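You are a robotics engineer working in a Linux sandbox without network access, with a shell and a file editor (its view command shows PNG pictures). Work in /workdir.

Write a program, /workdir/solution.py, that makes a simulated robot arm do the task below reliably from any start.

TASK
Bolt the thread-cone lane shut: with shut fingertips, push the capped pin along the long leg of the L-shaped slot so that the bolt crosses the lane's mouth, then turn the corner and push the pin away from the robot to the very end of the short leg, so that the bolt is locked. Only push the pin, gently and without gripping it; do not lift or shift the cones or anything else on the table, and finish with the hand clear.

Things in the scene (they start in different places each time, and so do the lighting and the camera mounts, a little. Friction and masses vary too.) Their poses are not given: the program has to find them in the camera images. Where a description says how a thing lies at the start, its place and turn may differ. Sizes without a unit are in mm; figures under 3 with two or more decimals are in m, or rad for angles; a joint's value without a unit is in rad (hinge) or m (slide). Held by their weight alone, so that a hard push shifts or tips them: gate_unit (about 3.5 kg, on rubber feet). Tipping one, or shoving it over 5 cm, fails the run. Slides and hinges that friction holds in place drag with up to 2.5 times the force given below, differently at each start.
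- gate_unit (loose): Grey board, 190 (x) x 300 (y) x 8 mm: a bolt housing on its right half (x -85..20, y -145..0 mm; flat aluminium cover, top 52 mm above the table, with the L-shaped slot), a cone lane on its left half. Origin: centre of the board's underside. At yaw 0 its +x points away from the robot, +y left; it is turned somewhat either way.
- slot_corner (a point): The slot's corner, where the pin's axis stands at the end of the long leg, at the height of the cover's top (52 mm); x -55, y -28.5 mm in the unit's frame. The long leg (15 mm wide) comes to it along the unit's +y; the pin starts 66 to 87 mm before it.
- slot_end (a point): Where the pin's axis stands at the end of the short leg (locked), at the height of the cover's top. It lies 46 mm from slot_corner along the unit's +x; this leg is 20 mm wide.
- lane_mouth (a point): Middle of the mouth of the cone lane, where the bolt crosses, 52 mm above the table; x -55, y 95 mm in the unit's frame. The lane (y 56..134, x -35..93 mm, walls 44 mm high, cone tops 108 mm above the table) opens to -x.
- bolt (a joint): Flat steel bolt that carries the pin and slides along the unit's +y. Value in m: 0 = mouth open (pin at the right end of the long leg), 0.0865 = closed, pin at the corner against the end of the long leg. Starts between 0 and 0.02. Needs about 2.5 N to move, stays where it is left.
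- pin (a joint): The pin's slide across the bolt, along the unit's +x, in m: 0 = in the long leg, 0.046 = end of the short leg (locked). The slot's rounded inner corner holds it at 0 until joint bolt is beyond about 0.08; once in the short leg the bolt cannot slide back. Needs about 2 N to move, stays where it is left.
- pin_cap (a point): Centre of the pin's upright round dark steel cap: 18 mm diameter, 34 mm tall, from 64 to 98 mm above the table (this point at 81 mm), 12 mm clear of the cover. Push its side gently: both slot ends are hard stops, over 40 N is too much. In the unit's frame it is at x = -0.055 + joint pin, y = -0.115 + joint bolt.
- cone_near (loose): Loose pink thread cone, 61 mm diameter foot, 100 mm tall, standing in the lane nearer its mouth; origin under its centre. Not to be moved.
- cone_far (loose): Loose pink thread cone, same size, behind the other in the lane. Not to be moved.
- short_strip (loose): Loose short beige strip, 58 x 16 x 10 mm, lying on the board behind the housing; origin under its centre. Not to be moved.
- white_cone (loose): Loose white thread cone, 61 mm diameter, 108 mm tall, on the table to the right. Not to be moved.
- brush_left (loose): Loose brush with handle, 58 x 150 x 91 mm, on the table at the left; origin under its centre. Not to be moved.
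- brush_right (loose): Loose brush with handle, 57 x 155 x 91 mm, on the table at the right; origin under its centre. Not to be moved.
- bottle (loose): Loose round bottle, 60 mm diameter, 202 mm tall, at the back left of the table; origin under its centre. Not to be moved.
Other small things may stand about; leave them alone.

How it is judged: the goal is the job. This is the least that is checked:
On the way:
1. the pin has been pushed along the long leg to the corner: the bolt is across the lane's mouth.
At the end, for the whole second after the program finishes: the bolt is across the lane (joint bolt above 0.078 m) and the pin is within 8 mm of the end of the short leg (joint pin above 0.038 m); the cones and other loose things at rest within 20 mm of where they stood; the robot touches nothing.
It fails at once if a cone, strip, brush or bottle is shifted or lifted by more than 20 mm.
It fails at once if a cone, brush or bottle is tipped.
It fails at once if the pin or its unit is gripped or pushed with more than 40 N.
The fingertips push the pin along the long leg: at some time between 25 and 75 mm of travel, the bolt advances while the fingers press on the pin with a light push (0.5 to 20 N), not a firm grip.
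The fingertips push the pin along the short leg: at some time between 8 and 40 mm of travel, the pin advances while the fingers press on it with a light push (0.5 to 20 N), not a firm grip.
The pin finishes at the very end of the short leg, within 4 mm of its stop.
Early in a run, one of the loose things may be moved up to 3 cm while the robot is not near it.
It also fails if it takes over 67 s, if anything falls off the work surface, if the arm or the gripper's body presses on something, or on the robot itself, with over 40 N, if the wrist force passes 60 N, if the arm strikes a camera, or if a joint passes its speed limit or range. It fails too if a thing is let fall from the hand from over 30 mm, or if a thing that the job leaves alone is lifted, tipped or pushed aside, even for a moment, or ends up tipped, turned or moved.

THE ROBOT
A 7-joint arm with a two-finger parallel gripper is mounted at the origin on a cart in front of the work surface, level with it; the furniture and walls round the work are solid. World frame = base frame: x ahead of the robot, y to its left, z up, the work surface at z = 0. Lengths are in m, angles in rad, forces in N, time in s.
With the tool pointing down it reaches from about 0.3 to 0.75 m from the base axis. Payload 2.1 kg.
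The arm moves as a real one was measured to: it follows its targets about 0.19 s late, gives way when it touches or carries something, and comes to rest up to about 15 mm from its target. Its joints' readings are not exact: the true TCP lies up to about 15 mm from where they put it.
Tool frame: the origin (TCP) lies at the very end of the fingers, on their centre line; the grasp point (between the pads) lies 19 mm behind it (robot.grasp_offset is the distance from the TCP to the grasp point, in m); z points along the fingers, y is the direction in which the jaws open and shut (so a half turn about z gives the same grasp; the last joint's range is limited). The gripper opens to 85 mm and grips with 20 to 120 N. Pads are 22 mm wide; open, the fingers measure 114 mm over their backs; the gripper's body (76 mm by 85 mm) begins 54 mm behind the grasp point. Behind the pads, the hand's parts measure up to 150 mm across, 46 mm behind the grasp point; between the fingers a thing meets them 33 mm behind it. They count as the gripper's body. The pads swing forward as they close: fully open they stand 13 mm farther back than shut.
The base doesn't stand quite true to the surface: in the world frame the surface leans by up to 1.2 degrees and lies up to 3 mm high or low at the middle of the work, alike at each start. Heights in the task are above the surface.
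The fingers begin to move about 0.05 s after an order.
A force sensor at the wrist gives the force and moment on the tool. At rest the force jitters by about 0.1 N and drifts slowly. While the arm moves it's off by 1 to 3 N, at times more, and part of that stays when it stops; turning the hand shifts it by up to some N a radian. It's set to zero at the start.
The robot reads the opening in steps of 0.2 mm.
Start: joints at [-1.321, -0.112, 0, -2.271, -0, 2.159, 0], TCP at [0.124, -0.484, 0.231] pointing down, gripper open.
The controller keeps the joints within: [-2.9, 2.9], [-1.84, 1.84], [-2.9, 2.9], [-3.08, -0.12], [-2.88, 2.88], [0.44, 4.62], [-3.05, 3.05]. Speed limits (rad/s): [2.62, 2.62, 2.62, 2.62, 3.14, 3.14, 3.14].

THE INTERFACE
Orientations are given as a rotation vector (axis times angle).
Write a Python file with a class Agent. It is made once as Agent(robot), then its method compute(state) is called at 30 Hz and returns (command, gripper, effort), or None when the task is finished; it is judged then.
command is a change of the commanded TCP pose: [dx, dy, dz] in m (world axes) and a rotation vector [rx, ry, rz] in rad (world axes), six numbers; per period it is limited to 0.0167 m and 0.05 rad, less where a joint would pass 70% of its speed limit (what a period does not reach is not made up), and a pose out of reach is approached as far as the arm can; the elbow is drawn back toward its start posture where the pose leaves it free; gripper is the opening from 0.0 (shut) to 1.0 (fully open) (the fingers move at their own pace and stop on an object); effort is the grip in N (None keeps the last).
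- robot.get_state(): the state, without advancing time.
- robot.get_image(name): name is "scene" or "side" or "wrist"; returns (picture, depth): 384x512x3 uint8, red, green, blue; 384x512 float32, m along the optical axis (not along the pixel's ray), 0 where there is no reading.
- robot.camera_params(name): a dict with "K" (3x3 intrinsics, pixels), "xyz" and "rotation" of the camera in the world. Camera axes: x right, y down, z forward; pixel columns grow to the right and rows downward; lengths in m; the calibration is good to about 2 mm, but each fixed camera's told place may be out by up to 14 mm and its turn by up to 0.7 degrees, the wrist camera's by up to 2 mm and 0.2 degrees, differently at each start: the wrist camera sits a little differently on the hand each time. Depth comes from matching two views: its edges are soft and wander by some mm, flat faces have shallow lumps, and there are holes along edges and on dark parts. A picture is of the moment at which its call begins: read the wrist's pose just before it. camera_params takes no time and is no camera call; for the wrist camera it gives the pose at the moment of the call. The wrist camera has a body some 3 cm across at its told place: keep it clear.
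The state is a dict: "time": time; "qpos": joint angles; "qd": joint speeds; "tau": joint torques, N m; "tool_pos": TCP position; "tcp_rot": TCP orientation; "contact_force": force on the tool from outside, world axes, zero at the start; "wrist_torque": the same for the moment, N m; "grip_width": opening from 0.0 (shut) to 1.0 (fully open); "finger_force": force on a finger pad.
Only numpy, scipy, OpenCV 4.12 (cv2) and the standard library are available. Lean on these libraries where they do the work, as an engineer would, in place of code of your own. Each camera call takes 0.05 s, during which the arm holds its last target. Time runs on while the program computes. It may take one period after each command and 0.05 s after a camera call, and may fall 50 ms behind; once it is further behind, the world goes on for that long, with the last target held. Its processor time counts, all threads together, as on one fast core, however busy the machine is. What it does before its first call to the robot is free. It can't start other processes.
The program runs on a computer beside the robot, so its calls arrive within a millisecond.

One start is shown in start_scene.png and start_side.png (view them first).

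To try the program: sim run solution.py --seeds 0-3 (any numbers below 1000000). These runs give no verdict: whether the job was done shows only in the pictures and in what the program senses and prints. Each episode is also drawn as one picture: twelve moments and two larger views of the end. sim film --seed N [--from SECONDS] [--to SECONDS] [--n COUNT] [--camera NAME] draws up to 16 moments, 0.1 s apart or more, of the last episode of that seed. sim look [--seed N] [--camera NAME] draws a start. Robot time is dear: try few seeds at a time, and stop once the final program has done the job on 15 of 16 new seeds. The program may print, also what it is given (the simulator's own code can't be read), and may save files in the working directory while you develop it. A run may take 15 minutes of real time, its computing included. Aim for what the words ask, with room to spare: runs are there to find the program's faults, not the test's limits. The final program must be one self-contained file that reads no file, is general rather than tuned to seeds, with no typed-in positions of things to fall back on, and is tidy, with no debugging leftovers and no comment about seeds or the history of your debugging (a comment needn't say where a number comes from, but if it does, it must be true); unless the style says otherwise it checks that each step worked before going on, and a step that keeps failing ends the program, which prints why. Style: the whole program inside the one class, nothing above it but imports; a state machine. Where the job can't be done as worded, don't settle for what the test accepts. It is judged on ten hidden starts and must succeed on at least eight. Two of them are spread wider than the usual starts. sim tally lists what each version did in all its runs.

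View /workdir/start_scene.png

View /workdir/start_side.png

```bash
cd /workdir; ls -la; sim --help; sim run --help; sim look --help; sim film --help; nproc; python3 -c "import numpy, scipy, cv2; print(numpy.__version__, scipy.__version__, cv2.__version__)"; python3 -c "import matplotlib"
```

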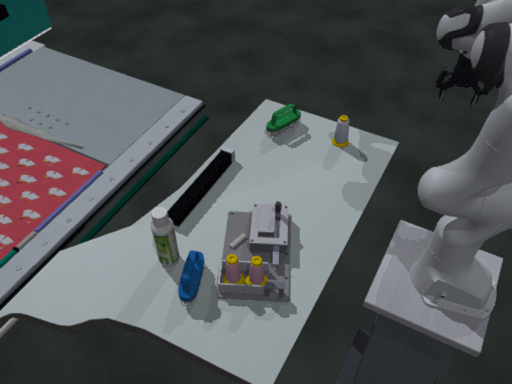

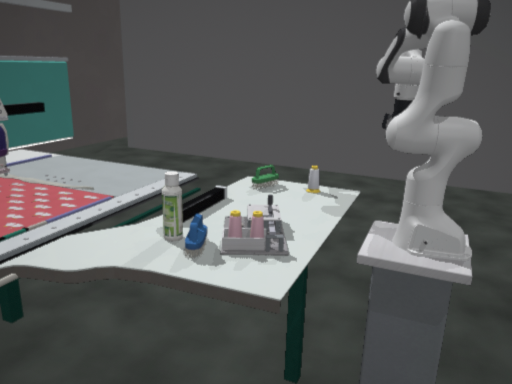

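```text
total 472
drwxr-xr-x  3 agent agent   4096 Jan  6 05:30 .
drwxr-xr-x 23 root  root    4096 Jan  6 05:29 ..
drwxr-xr-x  2 agent agent   4096 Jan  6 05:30 pics
-rw-r--r--  1 agent agent 281825 Jan  1  1970 start_scene.png
-rw-r--r--  1 agent agent 186174 Jan  1  1970 start_side.png
usage: sim [-h] {run,look,film,tally} ...

positional arguments:
  {run,look,film,tally}

options:
  -h, --help            show this help message and exit
usage: sim run [-h] [--seeds SEEDS] [--film] program

positional arguments:
  program

options:
  -h, --help     show this help message and exit
  --seeds SEEDS
  --film
usage: sim look [-h] [--seed SEED] [--camera CAMERA]

options:
  -h, --help       show this help message and exit
  --seed SEED
  --camera CAMERA
usage: sim film [-h] [--seed SEED] [--from START] [--to STOP] [--n N]
                [--camera CAMERA]

options:
  -h, --help       show this help message and exit
  --seed SEED
  --from START
  --to STOP
  --n N
  --camera CAMERA
4
2.3.5 1.16.1 4.12.0
Traceback (most recent call last):
  File "<string>", line 1, in <module>
    import matplotlib
ModuleNotFoundError: No module named 'matplotlib'
```

```bash
cd /workdir; for s in 1 2 3; do sim look --seed $s; done; sim look --seed 1 --camera wrist; ls pics
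```

```text
picture: /workdir/pics/look_1.png
picture: /workdir/pics/look_2.png
picture: /workdir/pics/look_3.png
picture: /workdir/pics/look_4.png
look_1.png
look_2.png
look_3.png
look_4.png
```

View /workdir/pics/look_1.png

View /workdir/pics/look_2.png

View /workdir/pics/look_4.png

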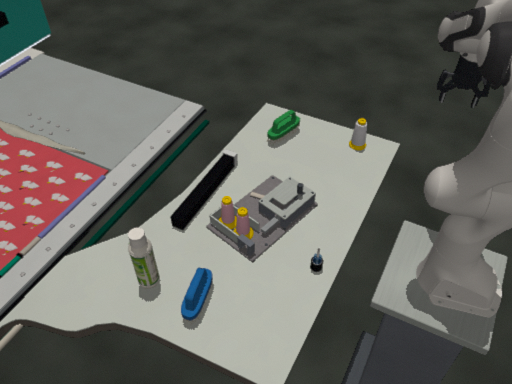

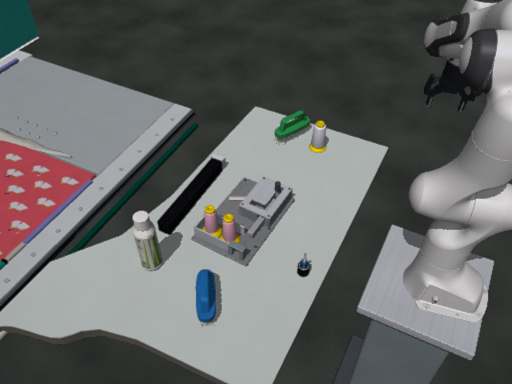

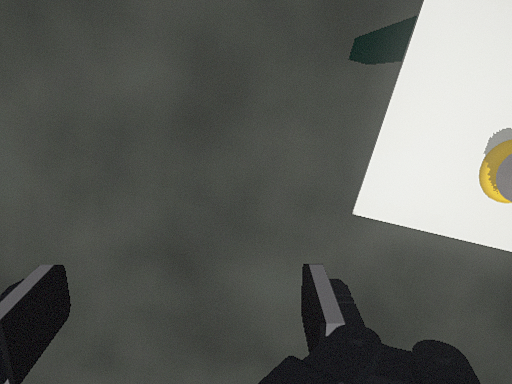

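```bash
cd /workdir; mkdir -p d; cat > explore.py <<'E'
import numpy as np, cv2, pickle, time
from scipy.spatial.transform import Rotation as R
class Agent:
    def __init__(s, robot):
        s.r=robot; s.g=s.run(); s.log=[]; s.data={}
    def snap(s,name,key):
        st=s.r.get_state(); p=s.r.camera_params(name); im,d=s.r.get_image(name)
        s.data[key]=dict(st=st,p=p,im=im,d=d)
    def goto(s,p,rot,grip,v=0.008):
        while True:
            dp=p-s.p; dr=(rot*s.R.inv()).as_rotvec()
            n=max(np.linalg.norm(dp)/v,np.linalg.norm(dr)/0.03)
            if n<1e-6: break
            k=min(1,1/n); s.p=s.p+dp*k; s.R=R.from_rotvec(dr*k)*s.R
            yield (np.r_[dp*k,dr*k],grip,None)
        for i in range(30): yield (np.zeros(6),grip,None)
        print('at',p,s.st['tool_pos'],(R.from_rotvec(s.st['tcp_rot'])*rot.inv()).as_rotvec(),s.st['qpos'].round(2),s.st['contact_force'])
    def run(s):
        st=s.st; print(st)
        s.p=np.array(st['tool_pos']); s.R=R.from_rotvec(st['tcp_rot']); print(s.R.as_matrix().round(3))
        for n in ['scene','side','wrist']:
            s.snap(n,n); print(n,s.data[n]['p'])
        c=s.data['wrist']['p']; print('cam in tool',s.R.inv().apply(np.array(c['xyz'])-s.p))
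        down=R.from_rotvec([np.pi,0,0])
        yield from s.goto(np.array([.35,-.3,.3]),s.R,0)
        yield from s.goto(np.array([.42,-.05,.28]),down,0)
        s.snap('wrist','w1'); s.snap('scene','s1')
        yield from s.goto(np.array([.40,-.05,.2]),down,0)
        s.snap('wrist','w2')
        pickle.dump(s.data,open('d/e_%d.pkl'%time.time(),'wb'))
    def compute(s,st):
        s.st=st
        return next(s.g,None)
E
sim run explore.py --seeds 1; ls d
```

```text
seed 1: ran (7.73 s)
  peaks (forces smoothed over 0.04 s; joint_speed as a share of its limit): {'wrist_N': 1.89, 'joint_speed': 0.21}
  printed:
    {'time': 0.0, 'qpos': array([-1.32099781e+00, -1.10785129e-01,  2.25056658e-06, -2.27230075e+00,
            3.37970917e-06,  2.15916294e+00, -5.26941797e-06]), 'qd': array([-1.90066649e-03, -8.03898123e-05,  2.40771507e-03,  1.97393568e-03,
            1.36095095e-03,  1.89220196e-03,  8.75091608e-04]), 'tau': array([  0.30863777, -27.2930019 ,   0.22341325,  22.99034213,
             0.66165276,   2.44022147,   0.06106143]), 'tool_pos': array([ 0.12342664, -0.48377755,  0.23022511]), 'tcp_rot': array([-2.47973544,  1.92650677,  0.00291453]), 'contact_force': array([0., 0., 0.]), 'wrist_torque': array([ 0.00376855, -0.00862228,  0.00255099]), 'finger_force': 0.0, 'grip_width': 0.9989695550351287}
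    [[ 0.247 -0.969 -0.001]
     [-0.969 -0.247  0.002]
     [-0.002 -0.    -1.   ]]
    scene {'K': array([[487.4540485 ,   0.        , 256.32743557],
           [  0.        , 487.4540485 , 191.40910555],
           [  0.        ,   0.        ,   1.        ]]), 'xyz': array([0.11422783, 0.91416199, 1.11045281]), 'rotation': array([-0.66222863,  2.68056739, -1.08931492])}
    side {'K': array([[434.85153067,   0.        , 258.33887633],
           [  0.        , 434.85153067, 193.2322023 ],
           [  0.        ,   0.        ,   1.        ]]), 'xyz': array([-0.02100694,  1.32137178,  0.50146927]), 'rotation': array([-0.46535884,  2.30517204, -1.72142113])}
    wrist {'K': array([[399.24973925,   0.        , 249.73635576],
           [  0.        , 399.24973925, 190.15964279],
           [  0.        ,   0.        ,   1.        ]]), 'xyz': array([ 0.12697655, -0.40506167,  0.37260393]), 'rotation': array([2.82114314, 0.35482377, 0.05610407])}
    cam in tool [-0.07572978 -0.02289978 -0.14220099]
    at [ 0.35 -0.3   0.3 ] [ 0.35071849 -0.3014705   0.29652757] [-0.00854776 -0.00728022  0.00793991] [-0.95 -0.3   0.22 -2.29  0.07  2.    0.55] [ 0.10833332 -0.02827816  0.0431662 ]
    at [ 0.42 -0.05  0.28] [ 0.41643306 -0.04882334  0.28108515] [ 0.00661465  0.01615958 -0.01214095] [-0.31 -0.4   0.17 -2.42  0.08  2.   -0.17] [ 0.60356913  2.24368194 -0.06433734]
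    at [ 0.4  -0.05  0.2 ] [ 0.39643349 -0.04894086  0.19597424] [ 0.01220702  0.02081827 -0.00210845] [-0.24 -0.35  0.11 -2.61  0.06  2.23 -0.17] [ 0.3594124   2.29018082 -0.09232124]
seed 1 drawn, picture: /workdir/pics/film_1_1.png
1 run
e_1799213463.pkl
```

```bash
cd /workdir; cat > v.py <<'E'
import pickle,sys,glob,cv2,numpy as np
from scipy.spatial.transform import Rotation as R
D=pickle.load(open(sorted(glob.glob('d/e_*'))[-1],'rb'))
def cloud(f):
    K=f['p']['K'];d=f['d'];v,u=np.indices(d.shape)
    P=np.stack([(u-K[0,2])/K[0,0]*d,(v-K[1,2])/K[1,1]*d,d],-1)
    return P@R.from_rotvec(f['p']['rotation']).as_matrix().T+f['p']['xyz']
rows=[]
for k in ['scene','w1','w2']:
    f=D[k];z=cloud(f)[...,2]
    c=cv2.applyColorMap(np.clip((z+.02)/.14*255,0,255).astype('u1'),cv2.COLORMAP_TURBO);c[f['d']==0]=0
    rows.append(np.hstack([f['im'][...,::-1],c]))
cv2.imwrite('v.png',cv2.resize(np.vstack(rows),None,fx=1.4,fy=1.4))
f=D['w2'];Rt=R.from_rotvec(f['st']['tcp_rot']);print((Rt.inv()*R.from_rotvec(f['p']['rotation'])).as_matrix().round(3),Rt.inv().apply(f['p']['xyz']-f['st']['tool_pos']))
E
python3 v.py
```

View /workdir/v.png

```text
[[-0.001  0.955  0.298]
 [-1.    -0.    -0.002]
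 [-0.002 -0.298  0.955]] [-0.07572747 -0.02289901 -0.14220345]
```

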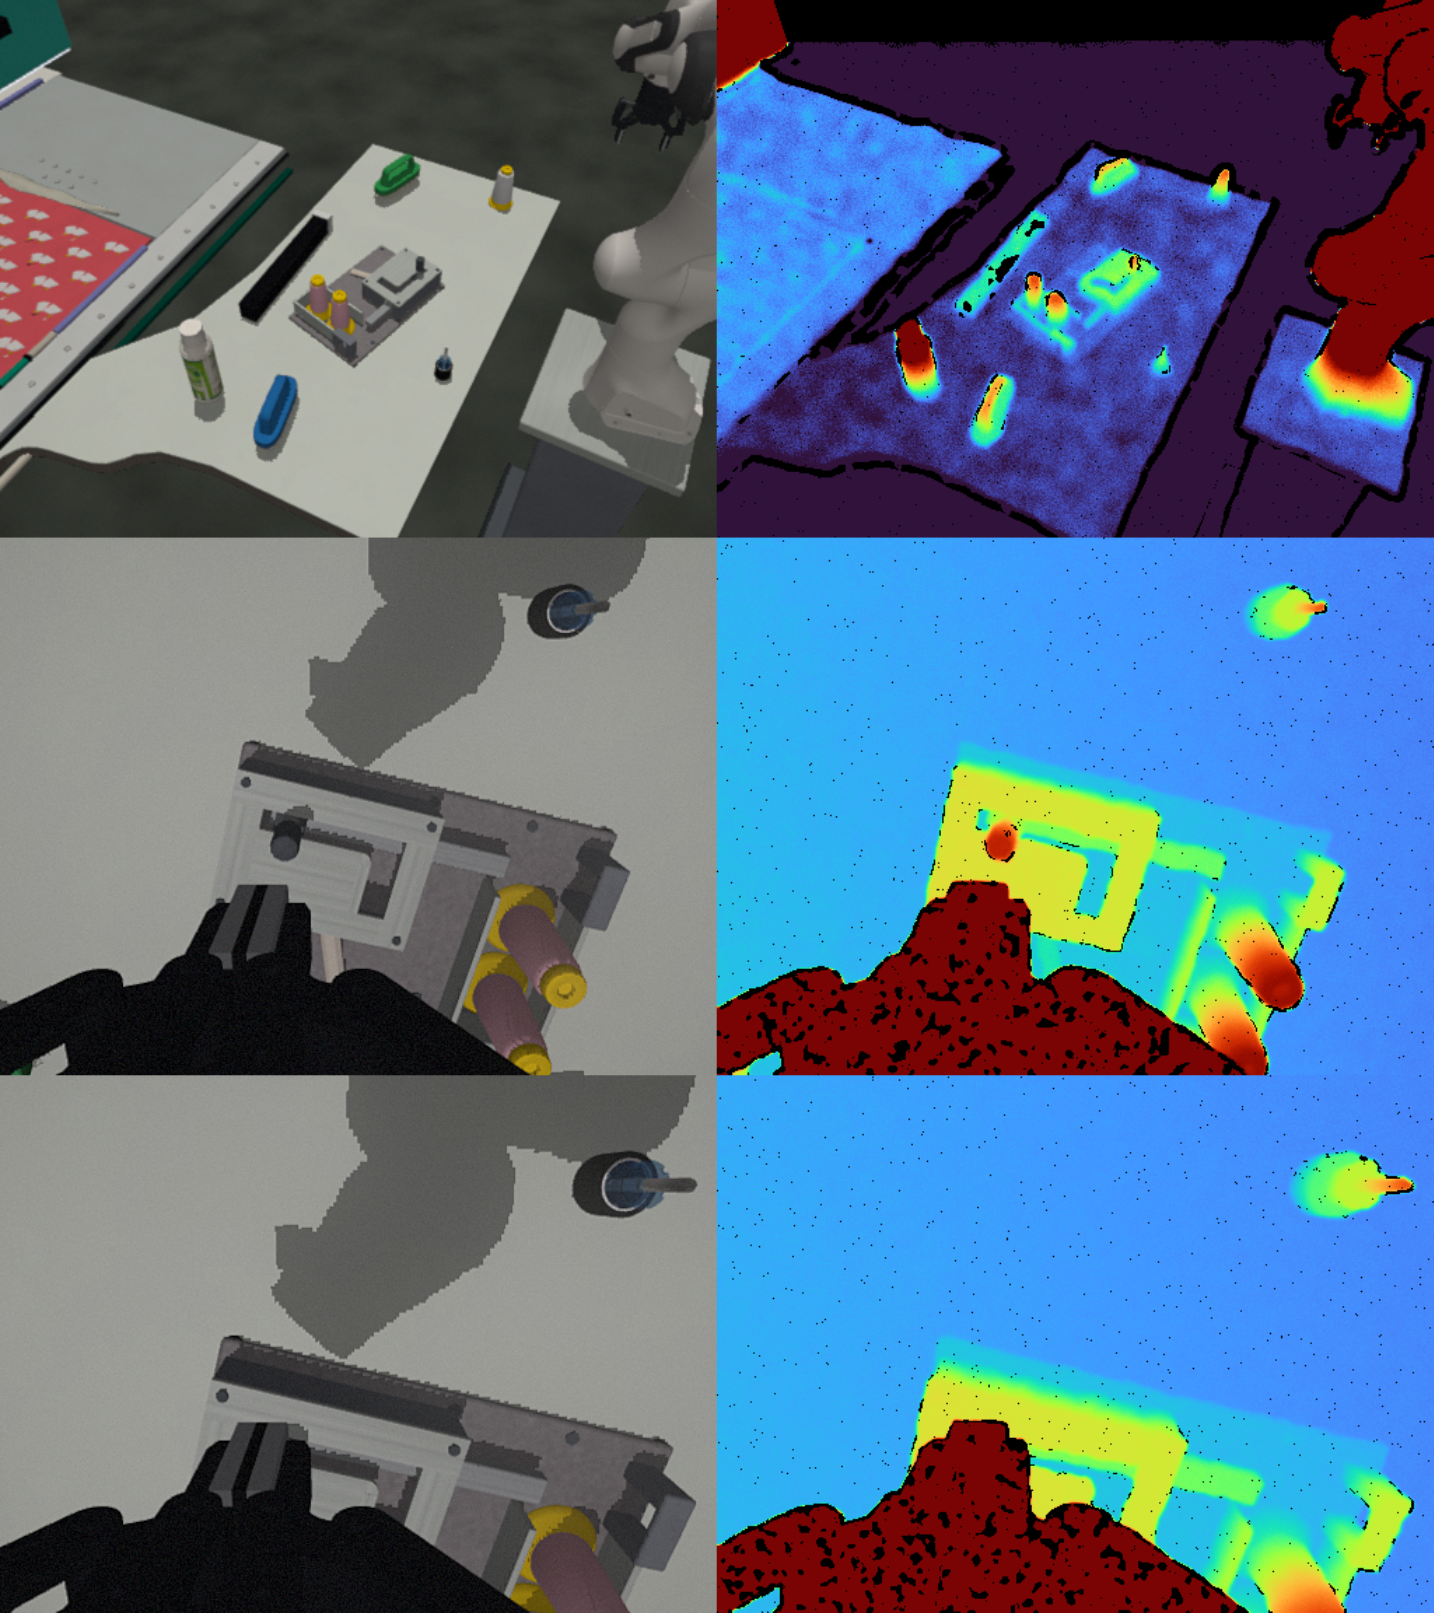

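```bash
cd /workdir; cat > v2.py <<'E'
exec(open('v.py').read().split('rows=')[0])
f=D['w1'];P=cloud(f);ok=f['d']>0
Rt=R.from_rotvec(f['st']['tcp_rot']);T=Rt.inv().apply((P-f['st']['tool_pos']).reshape(-1,3)).reshape(P.shape)
m=ok&(T[...,2]<0.02)
for z in np.arange(0.002,-0.06,-0.004):
    q=T[m&(T[...,2]<z)&(T[...,2]>z-.004)]
    if len(q)>5: print(round(z*1000),len(q),'x',(np.percentile(q[:,0],[2,50,98])*1000).round(1),'y',(np.percentile(q[:,1],[1,50,99])*1000).round(1))
Q=P[ok&~m];C=f['im'][ok&~m]
def fit(q):
    return np.linalg.lstsq(np.c_[q[:,:2],np.ones(len(q))],q[:,2],rcond=None)[0]
c=fit(Q[Q[:,2]<.03])
for t in [.01,.005,.003,.002]:
    h=Q[:,2]-np.c_[Q[:,:2],np.ones(len(Q))]@c; c=fit(Q[abs(h)<t])
print(c,h[abs(h)<.004].std())
print(np.histogram(h*1000,np.arange(-4,120,2)))
o=np.argsort(h);u=((Q[o,0]-.3)*1000).astype(int);v=((Q[o,1]+.25)*1000).astype(int);k=(u>=0)&(u<330)&(v>=0)&(v<420)
I=np.zeros((330,420,3),'u1');H=np.zeros((330,420));I[u[k],v[k]]=C[o][k][:,::-1];H[u[k],v[k]]=h[o][k]
c=cv2.applyColorMap(np.clip(H/.11*255,0,255).astype('u1'),cv2.COLORMAP_TURBO)
cv2.imwrite('v.png',np.vstack([cv2.resize(np.hstack([I,c]),None,fx=2,fy=2),cv2.resize(cv2.convertScaleAbs(f['im'][130:384,100:400,::-1],alpha=1.6),(1680,1100))]))
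E
python3 v2.py
```

View /workdir/v.png

```text
2 53 x [-8.1 -3.1 32.2] y [-24.3  -1.2  81.5]
-2 71 x [-9.7 -7.8 21.1] y [-11.8   2.3  59. ]
-6 222 x [-10.4  -9.6  18. ] y [-35.2  -1.1  40.6]
-10 318 x [-10.4  -8.6  13.8] y [-30.   -2.5  30.2]
-14 397 x [-10.4  -9.   12.2] y [-25.8  -0.9  43.9]
-18 453 x [-10.3  -8.3  10.5] y [-37.4  -0.7  36. ]
-22 416 x [-10.4  -9.3   7.5] y [-26.3  -0.5  53.3]
-26 479 x [-10.5  -8.   11.5] y [-41.8  -0.8  49.6]
-30 395 x [-10.5  -9.5  20.2] y [-37.2   0.5  53.9]
-34 512 x [-10.7  -9.5  -0.3] y [-37.3   1.5  40. ]
-38 480 x [-11.5  -7.4  12.8] y [-43.4   2.2  50. ]
-42 897 x [-12.6 -10.4   0.8] y [-35.1   2.4  37.9]
-46 1810 x [-12.5 -10.4   7. ] y [-31.5   3.7  36. ]
-50 2560 x [-12.5 -10.5   8.4] y [-33.9   3.6  34.9]
-54 3693 x [-11.5  -8.8   5. ] y [-35.8 -16.2  36.9]
-58 1944 x [-12.5 -10.6  -1.6] y [-41.1   3.8  37.7]
[ 0.00677624 -0.02205174  0.00552482] 0.0008737285906468857
(array([ 1188, 62579, 61659,  1725,   511,  3972,  6349,  1081,   794,
         732,   848,   697,   609,   534,   473,   467,   518,   603,
        1113,  1174,   540,   556,   618,   703,   494,   485,   682,
        4860,  5560,   288,   153,   166,   135,   142,   132,   136,
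         145,   117,   147,   125,   130,   139,   124,   133,   137,
         141,   119,   134,   159,   176,   277,   159,   110,   124,
         199,   398,   338,    14,     2,     4,     5]), array([ -4,  -2,   0,   2,   4,   6,   8,  10,  12,  14,  16,  18,  20,
        22,  24,  26,  28,  30,  32,  34,  36,  38,  40,  42,  44,  46,
        48,  50,  52,  54,  56,  58,  60,  62,  64,  66,  68,  70,  72,
        74,  76,  78,  80,  82,  84,  86,  88,  90,  92,  94,  96,  98,
       100, 102, 104, 106, 108, 110, 112, 114, 116, 118]))
```

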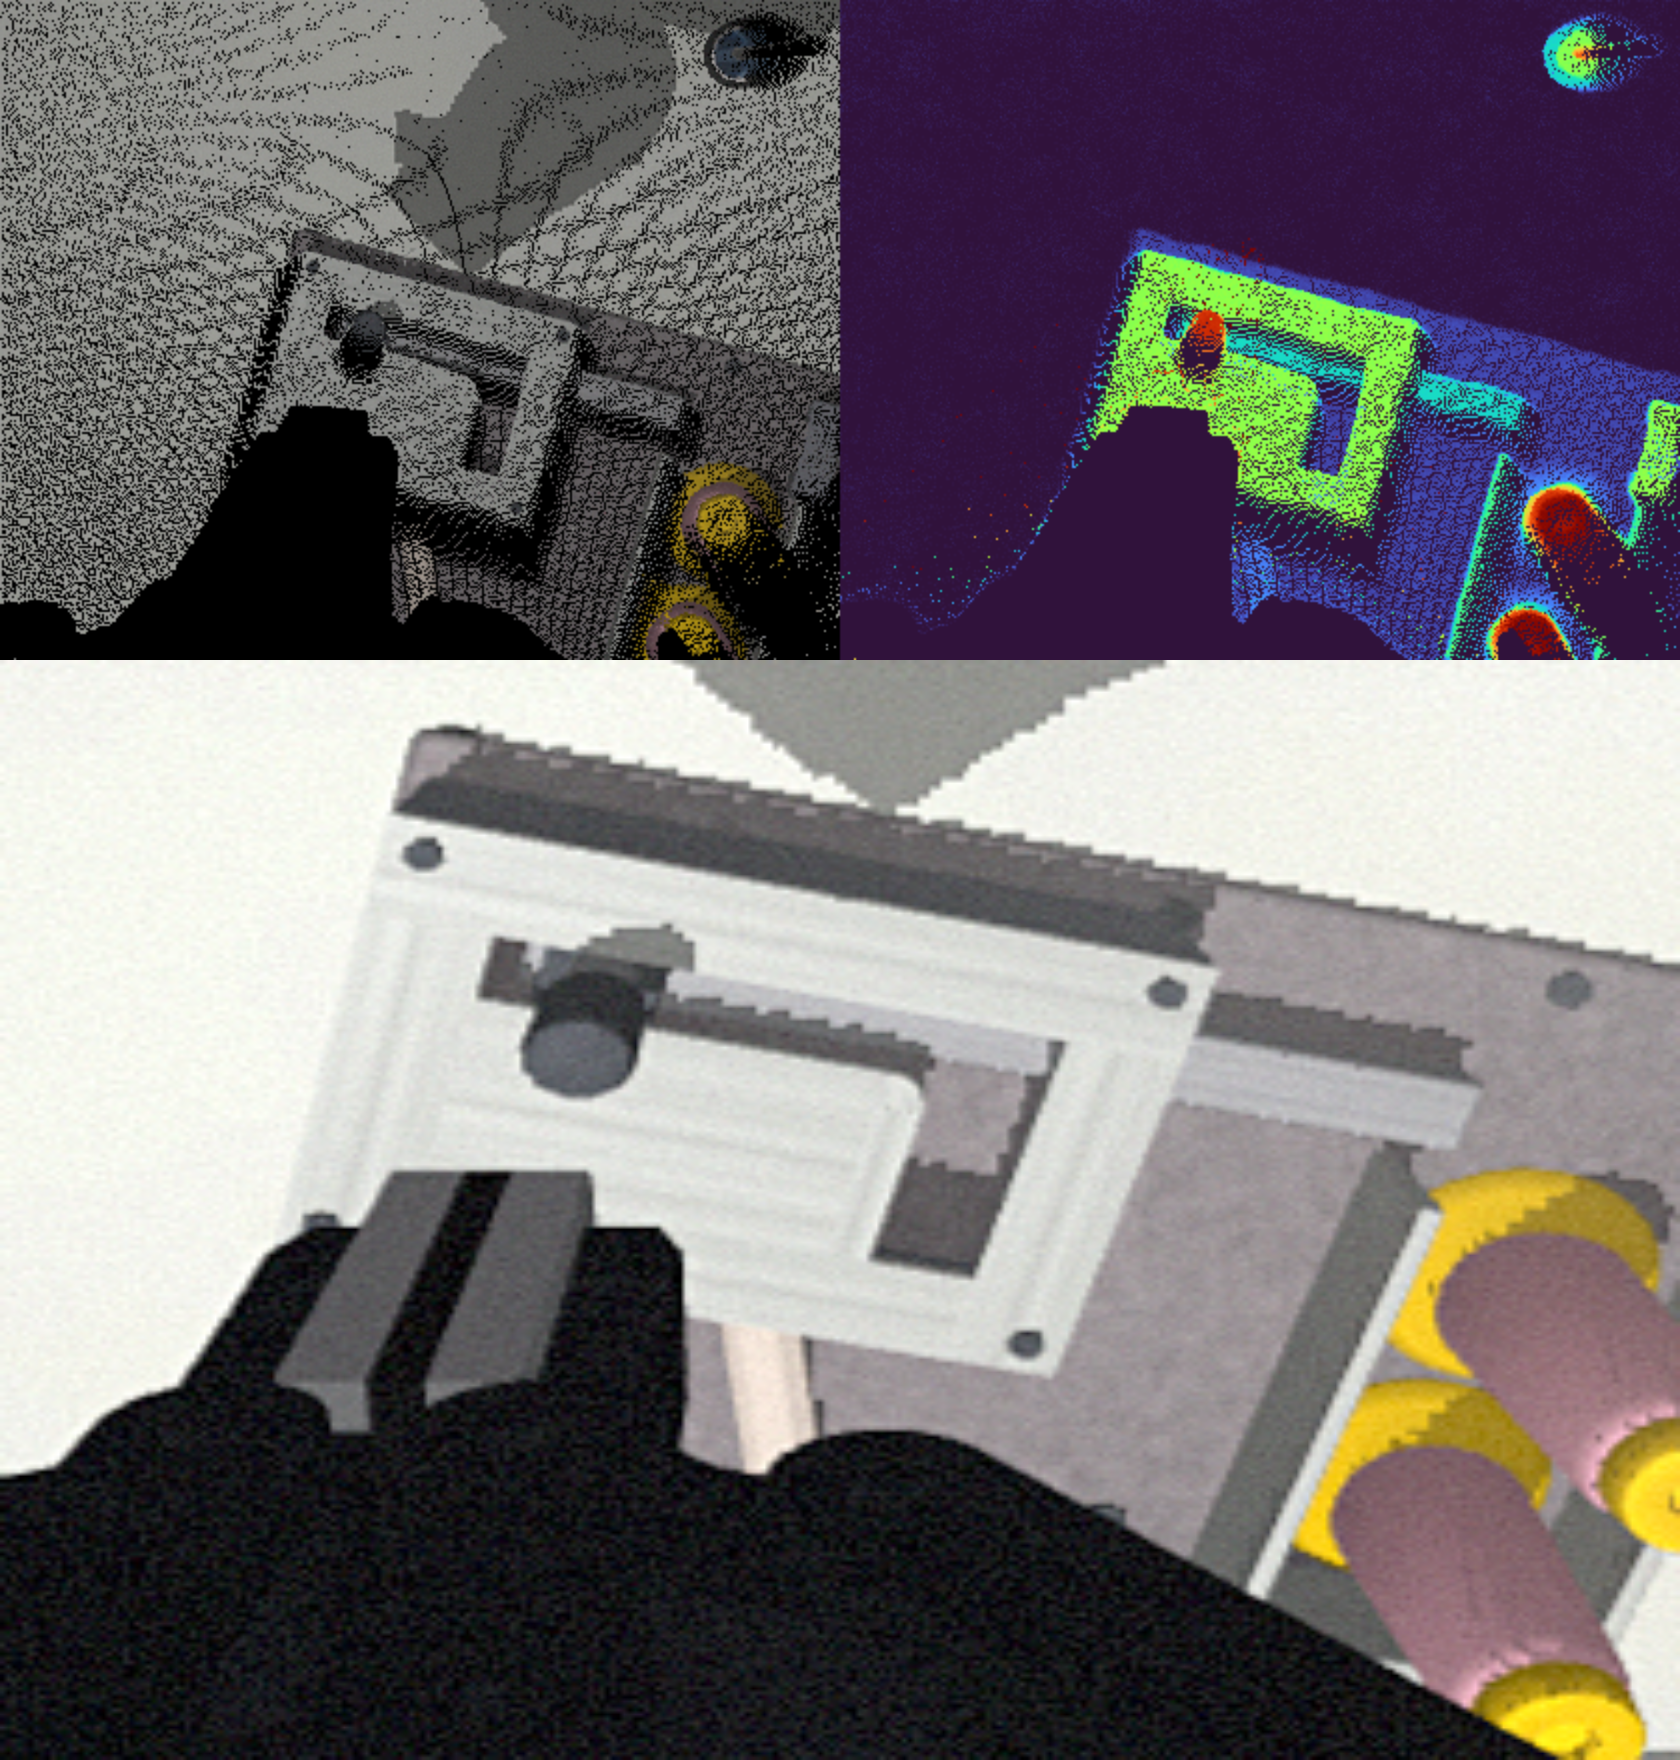

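```bash
cd /workdir; cat > solution.py <<'E'
from collections import deque

import cv2
import numpy as np
from scipy.optimize import least_squares
from scipy.spatial.transform import Rotation
from scipy.special import expit


class Agent:
    """Bolts the cone lane shut by pushing the pin round its L-shaped slot.

    FIND -> SURVEY -> AIM -> LOWER -> PUSH -> WITHDRAW -> SURVEY ... -> DONE

    Each state is a generator that yields one command per period and returns
    the name of the next state. SURVEY measures where the pin stands in the
    slot, which both checks the last push and selects the next one.
    Both legs are pushed with the edges of the shut pads.
    """

    # The gate unit, in its own frame (m).
    BOARD = ((-0.095, -0.150), (0.095, 0.150))
    COVER = ((-0.085, -0.145), (0.020, 0.0))
    LANE = ((-0.035, 0.056), (0.093, 0.134))
    COVER_TOP = 0.052
    CAP_TOP = 0.098
    CAP_RADIUS = 0.009
    SLOT_START = np.array([-0.055, -0.115])
    SLOT_CORNER = np.array([-0.055, -0.0285])
    SLOT_END = np.array([-0.009, -0.0285])

    # Per leg: push direction, the pin's goal, and the tool's x axis.
    LEGS = {
        "long": (np.array([0.0, 1.0]), SLOT_CORNER, np.array([0.0, -1.0])),
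        "short": (np.array([1.0, 0.0]), SLOT_END, np.array([1.0, 0.0])),
    }

    # Heights of the TCP above the table, and offsets from the cap (m).
    SURVEY_HEIGHT = 0.220
    HOVER_HEIGHT = 0.122
    PUSH_HEIGHT = 0.078
    PAD_HALF_WIDTH = 0.011
    RUN_UP = 0.012
    ARRIVED = 0.003

    # Speeds (m/s, rad/s) and forces (N).
    TRAVEL_SPEED = 0.25
    TURN_SPEED = 1.0
    LOWER_SPEED = 0.05
    PUSH_SPEED = 0.025
    CREEP_SPEED = 0.010
    STOP_FORCE = 5.0
    MAX_FORCE = 15.0
    BUMP_FORCE = 7.0

    DT = 1 / 30
    LAG_PERIODS = 6
    MAX_TRIES = 3
    TIME_LIMIT = 62.0

    def __init__(self, robot):
        self.robot = robot
        self.states = {
            "FIND": self.find,
            "SURVEY": self.survey,
            "AIM": self.aim,
            "LOWER": self.lower,
            "PUSH": self.push,
            "WITHDRAW": self.withdraw,
        }
        self.state = "FIND"
        self.activity = self.find()
        self.sensed = None
        self.forces = deque(maxlen=3)
        self.path = deque(maxlen=self.LAG_PERIODS + 1)
        self.unit_axes = None
        self.unit_origin = None
        self.cap = None
        self.leg = "long"
        self.felt_stop = False
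        self.tries = {}

    def compute(self, state):
        self.sensed = state
        self.forces.append(np.array(state["contact_force"]))
        if not self.path:
            self.path.append(self.tool_pose())
        while self.state in self.states:
            try:
                return next(self.activity), 0.0, 20.0
            except StopIteration as finished:
                self.state = finished.value
                if self.state in self.states:
                    self.activity = self.states[self.state]()
        return None

    # ------------------------------------------------------------ states

    def find(self):
        """Locate the unit roughly with the fixed scene camera."""
        if self.match_unit(self.cloud("scene")[0], np.arange(-80, 81, 4)):
            return "SURVEY"
        yield from self.hold(0.5)
        return self.retry("the scene camera does not show the gate unit", "FIND")

    def survey(self):
        """Measure cover and cap from above, and decide what is left to do."""
        tool_x = self.LEGS[self.leg][2]
        view = np.mean(self.COVER, axis=0) + 0.040 * tool_x
        yield from self.move(view, self.SURVEY_HEIGHT, self.TRAVEL_SPEED)
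        yield from self.settle(0.005, 0.6)

        points, eye = self.cloud("wrist")
        yaw = np.degrees(np.arctan2(self.unit_axes[1, 0], self.unit_axes[0, 0]))
        if not (self.match_unit(points, yaw + np.arange(-16, 17, 4))
                and self.fit_cover(points, eye)):
            return self.retry("the wrist camera does not show the cover", "FIND")
        self.cap = self.locate_cap(points, eye)
        if self.cap is None:
            return self.retry("the pin's cap is not seen in the slot", "SURVEY")

        to_corner = self.SLOT_CORNER[1] - self.cap[1]
        to_end = self.SLOT_END[0] - self.cap[0]
        past_corner = self.cap[0] - self.SLOT_CORNER[0] > 2 * self.ARRIVED
        if self.leg == "short" and self.felt_stop and to_end < self.ARRIVED:
            print(f"Locked: the pin is at its stop ({to_end * 1000:.1f} mm by camera).")
            return "DONE"
        self.leg = "short" if past_corner or to_corner < self.ARRIVED else "long"
        if self.sensed["time"] > self.TIME_LIMIT - 13.0:
            return self.fail(f"no time left to push along the {self.leg} leg")
        return self.retry(f"the pin does not reach the end of the {self.leg} leg", "AIM")

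    def aim(self):
        """Look at the cap from close by, to cancel the arm's position error."""
        tool_x = self.LEGS[self.leg][2]
        yield from self.move(self.cap + 0.035 * tool_x, self.HOVER_HEIGHT, self.TRAVEL_SPEED)
        yield from self.settle(0.002, 0.8)
        seen = self.locate_cap(*self.cloud("wrist"))
        if seen is None or np.linalg.norm(seen - self.cap) > 0.010:
            return "SURVEY"
        self.unit_origin = self.to_world(seen - self.cap, 0.0)
        return "LOWER"

    def lower(self):
        """Bring the shut fingertips down behind the cap."""
        if self.sensed["grip_width"] > 0.05:
            return self.fail("the fingers do not shut")
        direction = self.LEGS[self.leg][0]
        behind = self.cap - direction * (self.CAP_RADIUS + self.PAD_HALF_WIDTH + self.RUN_UP)
        yield from self.move(behind, self.HOVER_HEIGHT, 0.12)
        yield from self.settle(0.002, 0.8)
        rest = self.force()
        for command in self.move(behind, self.PUSH_HEIGHT, self.LOWER_SPEED):
            if np.linalg.norm(self.force() - rest) > self.BUMP_FORCE:
                print("Touched something on the way down; looking again.")
                return "WITHDRAW"
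            yield command
        yield from self.settle(0.0015, 1.0)
        return "PUSH"

    def push(self):
        """Slide the pin along the leg until its hard stop is felt."""
        direction, goal, _ = self.LEGS[self.leg]
        forward = self.unit_axes[:, :2] @ direction
        finish = self.to_world(
            goal - direction * (self.CAP_RADIUS + self.PAD_HALF_WIDTH), self.PUSH_HEIGHT)
        rest = self.force()
        drags = []
        self.felt_stop = False
        while self.sensed["time"] < self.TIME_LIMIT:
            left = (finish - self.sensed["tool_pos"]) @ forward
            load = rest - self.force()
            if left > 0.008:
                drags.append(load @ forward)
            drag = np.median(drags[-20:]) if drags else self.STOP_FORCE
            at_stop = left < 0.008 and load @ forward > drag + self.STOP_FORCE
            if at_stop or np.linalg.norm(load) > self.MAX_FORCE:
                self.felt_stop = left < 0.008
                break
            position, rotation = self.path[-1]
            if left < -0.010 or (position - finish) @ forward > 0.040:
                break
            speed = self.PUSH_SPEED if left > 0.015 else self.CREEP_SPEED
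            yield self.follow(position + forward * speed * self.DT, rotation, forward)
        return "WITHDRAW"

    def withdraw(self):
        """Back away from the cap, then rise clear of it."""
        direction = self.LEGS[self.leg][0]
        back = self.to_unit(self.tool_pose()[0])[:2] - 0.010 * direction
        height = self.to_unit(self.path[-1][0])[2]
        yield from self.move(back, height, 0.06)
        yield from self.hold(0.15)
        yield from self.move(back, self.HOVER_HEIGHT + 0.02, 0.15)
        return "SURVEY"

    def retry(self, problem, next_state):
        """Go on to next_state unless this problem has come up too often."""
        self.tries[problem] = self.tries.get(problem, 0) + 1
        return self.fail(problem) if self.tries[problem] > self.MAX_TRIES else next_state

    @staticmethod
    def fail(reason):
        print(f"Giving up: {reason}.")
        return "FAILED"

    # ------------------------------------------------------------ motion

    def tool_pose(self):
        return np.array(self.sensed["tool_pos"]), Rotation.from_rotvec(self.sensed["tcp_rot"])

    def force(self):
        return np.mean(self.forces, axis=0)

    def follow(self, position, rotation, yielding=np.zeros(3)):
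        """One step along the path, plus integral correction of the arm's sag.

        The error is taken against the path as it was one lag ago, and is left
        uncorrected along the direction `yielding`.
        """
        last_position, last_rotation = self.path[-1]
        due_position, due_rotation = self.path[0]
        tool_position, tool_rotation = self.tool_pose()
        self.path.append((position, rotation))
        step = position - last_position
        turn = (rotation * last_rotation.inv()).as_rotvec()
        if np.linalg.norm(step) > 0.1 * self.DT or np.linalg.norm(turn) > 0.3 * self.DT:
            return np.r_[step, turn]
        error = due_position - tool_position
        error -= yielding * (error @ yielding)
        twist = (due_rotation * tool_rotation.inv()).as_rotvec()
        return np.r_[step + 0.07 * error, turn + 0.04 * twist]

    def move(self, xy, height, speed):
        """Smooth straight move to a point of the unit's frame, hand set for the leg."""
        x_axis = self.unit_axes[:, :2] @ self.LEGS[self.leg][2]
        z_axis = -self.unit_axes[:, 2]
        goal = Rotation.from_matrix(np.column_stack([x_axis, np.cross(z_axis, x_axis), z_axis]))
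        position, rotation = self.path[-1]
        shift = self.to_world(xy, height) - position
        turn = (goal * rotation.inv()).as_rotvec()
        duration = 1.5 * max(np.linalg.norm(shift) / speed, np.linalg.norm(turn) / self.TURN_SPEED)
        for t in np.linspace(0, 1, int(duration / self.DT) + 4)[1:]:
            share = t * t * (3 - 2 * t)
            yield self.follow(position + share * shift, Rotation.from_rotvec(share * turn) * rotation)

    def hold(self, seconds):
        for _ in range(round(seconds / self.DT)):
            yield self.follow(*self.path[-1])

    def settle(self, tolerance, patience):
        """Wait out the lag, then up to `patience` s for the TCP to rest on its target."""
        yield from self.hold(0.3)
        for command in self.hold(patience):
            yield command
            error = np.linalg.norm(self.path[-1][0] - self.sensed["tool_pos"])
            if error < tolerance and np.abs(self.sensed["qd"]).max() < 0.02:
                return

    # ------------------------------------------------------------ vision

    def to_world(self, xy, height):
        return self.unit_origin + self.unit_axes @ np.r_[xy, height]

    def to_unit(self, points):
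        return (points - self.unit_origin) @ self.unit_axes

    def cloud(self, name):
        """The camera's depth readings as world points, and the camera's place."""
        camera = self.robot.camera_params(name)
        depth = cv2.medianBlur(self.robot.get_image(name)[1], 3)
        rows, columns = np.nonzero(depth)
        rays = np.column_stack([columns, rows, np.ones(len(rows))]) @ np.linalg.inv(camera["K"]).T
        eye = np.array(camera["xyz"])
        axes = Rotation.from_rotvec(camera["rotation"]).as_matrix()
        return eye + (rays * depth[rows, columns, None]) @ axes.T, eye

    @staticmethod
    def fit_table(points):
        """Coefficients (a, b, c) of the table's plane z = a x + b y + c, or None."""
        low = points[np.abs(points[:, 2]) < 0.04][::5]
        if len(low) < 300:
            return None
        design = np.column_stack([low[:, :2], np.ones(len(low))])
        start = [0.0, 0.0, np.percentile(low[:, 2], 35)]
        return least_squares(lambda plane: design @ plane - low[:, 2], start,
                             loss="cauchy", f_scale=0.002).x

    @staticmethod
    def outside(xy, box):
        """Signed distance from an axis-aligned box, negative inside."""
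        return np.maximum(np.subtract(box[0], xy), np.subtract(xy, box[1])).max(axis=-1)

    @staticmethod
    def on_level(points, eye, height):
        """Where the rays from the eye to the points cross a given height."""
        rays = points - eye
        return eye[:2] + rays[:, :2] * ((height - eye[2]) / rays[:, 2:])

    def match_unit(self, points, yaws_deg):
        """Set the unit's pose by matching its outline to a height map."""
        cell, half = 0.005, 40
        points = points[(points[:, 0] > 0.15) & (np.hypot(*points[:, :2].T) < 0.85)]
        plane = self.fit_table(points)
        if plane is None:
            return False
        heights = points[:, 2] - points[:, :2] @ plane[:2] - plane[2]
        keep = (heights > -0.02) & (heights < 0.125)
        corner = points[keep, :2].min(axis=0) - half * cell
        index = np.rint((points[keep, :2] - corner) / cell).astype(int)
        top = np.full(index.max(axis=0) + half + 1, -1.0)
        np.maximum.at(top, tuple(index.T), heights[keep])
        level = (np.abs(top - self.COVER_TOP) < 0.010).astype(np.float32)
        low = ((top > -1) & (top < 0.025)).astype(np.float32)
        tall = (top > 0.07).astype(np.float32)

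        grid = (np.moveaxis(np.indices((2 * half + 1,) * 2), 0, -1) - half) * cell
        best = (0.0, None, None)
        for yaw in np.radians(yaws_deg):
            local = grid @ Rotation.from_euler("z", yaw).as_matrix()[:2, :2]
            gap = self.outside(local, self.COVER)
            cover, rim = gap < 0, (gap > 0) & (gap < 0.025)
            lane = self.outside(local, self.LANE) < 0
            layers = ((level, 1.0 * cover - rim), (low, 0.2 * rim - cover), (tall, 1.0 * lane - rim))
            score = sum(cv2.matchTemplate(layer, weights.astype(np.float32), cv2.TM_CCORR)
                        for layer, weights in layers)
            if score.max() > best[0]:
                best = (score.max(), yaw, np.unravel_index(score.argmax(), score.shape))
        score, yaw, place = best
        if score * cell ** 2 < 0.3 * np.prod(np.ptp(self.COVER, axis=0)):
            return False

        xy = corner + (np.array(place) + half) * cell
        lean = Rotation.align_vectors([np.r_[-plane[:2], 1.0]], [[0.0, 0.0, 1.0]])[0]
        self.unit_axes = (lean * Rotation.from_euler("z", yaw)).as_matrix()
        self.unit_origin = np.r_[xy, xy @ plane[:2] + plane[2]]
        return True

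    def fit_cover(self, points, eye):
        """Refine the unit's pose on the cover's top and its four edges."""
        for blur in (0.003, 0.001):
            local = self.to_unit(points)
            flat = (self.outside(local[:, :2], self.COVER) < 0) \
                & (np.abs(local[:, 2] - self.COVER_TOP) < 0.008)
            if flat.sum() < 2000:
                return False
            top = np.median(local[flat, 2])
            local = local[local[:, 2] < top + 0.006]
            xy = self.on_level(local, self.to_unit(eye), top)
            near_edge = np.abs(self.outside(xy, self.COVER)) < 0.012
            xy, is_cover = xy[near_edge][::2], local[near_edge, 2][::2] > top - 0.006

            def misfit(pose):
                turn = Rotation.from_euler("z", pose[2]).as_matrix()[:2, :2]
                return expit(-self.outside((xy - pose[:2]) @ turn, self.COVER) / blur) - is_cover

            fit = least_squares(misfit, np.zeros(3), x_scale=[1, 1, 15], ftol=1e-4)
            self.unit_origin = self.to_world(fit.x[:2], top - self.COVER_TOP)
            self.unit_axes = self.unit_axes @ Rotation.from_euler("z", fit.x[2]).as_matrix()
        return np.mean(np.abs(fit.fun) > 0.5) < 0.15

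    def locate_cap(self, points, eye):
        """The cap's axis in the unit's frame, from the outline of its upper half."""
        cut = self.CAP_TOP - 0.018
        local = self.to_unit(points)
        gap = np.minimum(self.outside(local[:, :2], (self.SLOT_START, self.SLOT_CORNER)),
                         self.outside(local[:, :2], (self.SLOT_CORNER, self.SLOT_END)))
        local = local[(gap < 0.022) & (local[:, 2] > cut) & (local[:, 2] < self.CAP_TOP + 0.008)]
        if len(local) < 100:
            return None
        xy = self.on_level(local, self.to_unit(eye), (cut + self.CAP_TOP) / 2)
        on_cap = np.linalg.norm(xy - np.median(xy, axis=0), axis=1) < 2 * self.CAP_RADIUS
        return xy[on_cap].mean(axis=0) if on_cap.mean() > 0.7 else None
E
cat > dbg_tail.py <<'E'

import pickle, time
Base=Agent
class Agent(Base):
    def __init__(s,robot):
        class P:
            def camera_params(_,n): s._p=robot.camera_params(n); return s._p
            def get_image(_,n):
                r=robot.get_image(n); s._f.append(dict(name=n,p=s._p,im=r[0],d=r[1],state=s.state,st=s.sensed)); return r
        s._f=[];s._l=[];s._r=robot;s._c=np.zeros(3);s._n=0
        Base.__init__(s,P())
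    def locate_cap(s,p,e):
        c=Base.locate_cap(s,p,e)
        s._f[-1].update(axes=s.unit_axes,o=s.unit_origin,cap=c)
        print('   cap',s.state,None if c is None else (c*1000).round(1),'origin',(s.unit_origin*1000).round(1),'yaw %.1f'%np.degrees(np.arctan2(s.unit_axes[1,0],s.unit_axes[0,0])),'n',s.unit_axes[:2,2].round(3))
        return c
    def compute(s,st):
        a=s.state; r=Base.compute(s,st)
        if s.state!=a:
            msg=''
            if a=='PUSH':
                L=[l for l in s._l if l['state']=='PUSH' and l['t']>s._t]; d=s.LEGS[s.leg][0]; n=np.array([-d[1],d[0]])
                U=np.array([l['u'] for l in L]);F=np.array([l['f'] for l in L]);F=F[0]-F
                lat=(U[:,:2]-s.cap)@n*1000
                msg='left %.1f lat %.1f..%.1f z %.1f..%.1f drag %.1f fend %.1f flat %.1f stop %s'%(((s.LEGS[s.leg][1]-U[-1,:2])@d-.02)*1000,lat.min(),lat.max(),U[:,2].min()*1000,U[:,2].max()*1000,np.median(F[:,:2]@d),F[-1,:2]@d,np.abs(F[:,:2]@n).max(),s.felt_stop)
            s._t=st['time']
            if msg or s.state in('DONE','FAILED','FIND'): print('%.1f %s->%s'%(st['time'],a,s.state),s.leg,msg)
        if s.unit_axes is not None:
            s._l.append(dict(t=st['time'],state=s.state,leg=s.leg,u=s.to_unit(st['tool_pos']),ref=s.to_unit(s.path[-1][0]),f=st['contact_force']@s.unit_axes,ff=st['finger_force'],q=st['qpos']))
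        if s.state=='WITHDRAW' and a=='PUSH' and SNAP:
            s._f.append(dict(name='wrist',p=s._r.camera_params('wrist'),im=s._r.get_image('wrist')[0],state='END',st=st))
        if r is None: pickle.dump((s._f,s._l),open('d/r_%d.pkl'%(time.time()*10),'wb'))
        return r
SNAP=True
E
cat > off.py <<'E'
import pickle,glob,numpy as np,time
from solution import Agent
D=pickle.load(open(sorted(glob.glob('d/e_*'))[-1],'rb'))
class Rb:
    def camera_params(s,n): return D[n]['p']
    def get_image(s,n): return D[n]['im'],D[n]['d']
a=Agent(Rb());t=time.time()
print(a.match_unit(a.cloud('scene')[0],np.arange(-80,81,4)),a.unit_origin,a.unit_axes,time.time()-t)
p,e=a.cloud('w1');print(a.match_unit(p,np.arange(-32,1,4)),a.unit_origin,a.unit_axes,time.time()-t)
print(a.fit_cover(p,e),a.unit_origin,a.unit_axes,a.locate_cap(p,e),time.time()-t)
E
python3 off.py
```

```text
True [ 0.54500291  0.02749738 -0.01064308] [[ 0.96125963  0.27562596  0.00320317]
 [-0.27564154  0.96123864  0.00648243]
 [-0.00129228 -0.00711423  0.99997386]] 0.14232659339904785
True [0.54508211 0.01930064 0.00893033] [[ 0.96121399  0.27570708 -0.00729853]
 [-0.27549377  0.96105183  0.0219673 ]
 [ 0.01307081 -0.01910457  0.99973205]] 0.21152853965759277
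True [0.54396674 0.01782071 0.00892404] [[ 0.96477233  0.26298495 -0.00729853]
 [-0.2627738   0.96460736  0.0219673 ]
 [ 0.01281729 -0.01927558  0.99973205]] [-0.05384285 -0.10366542] 0.3056979179382324
```

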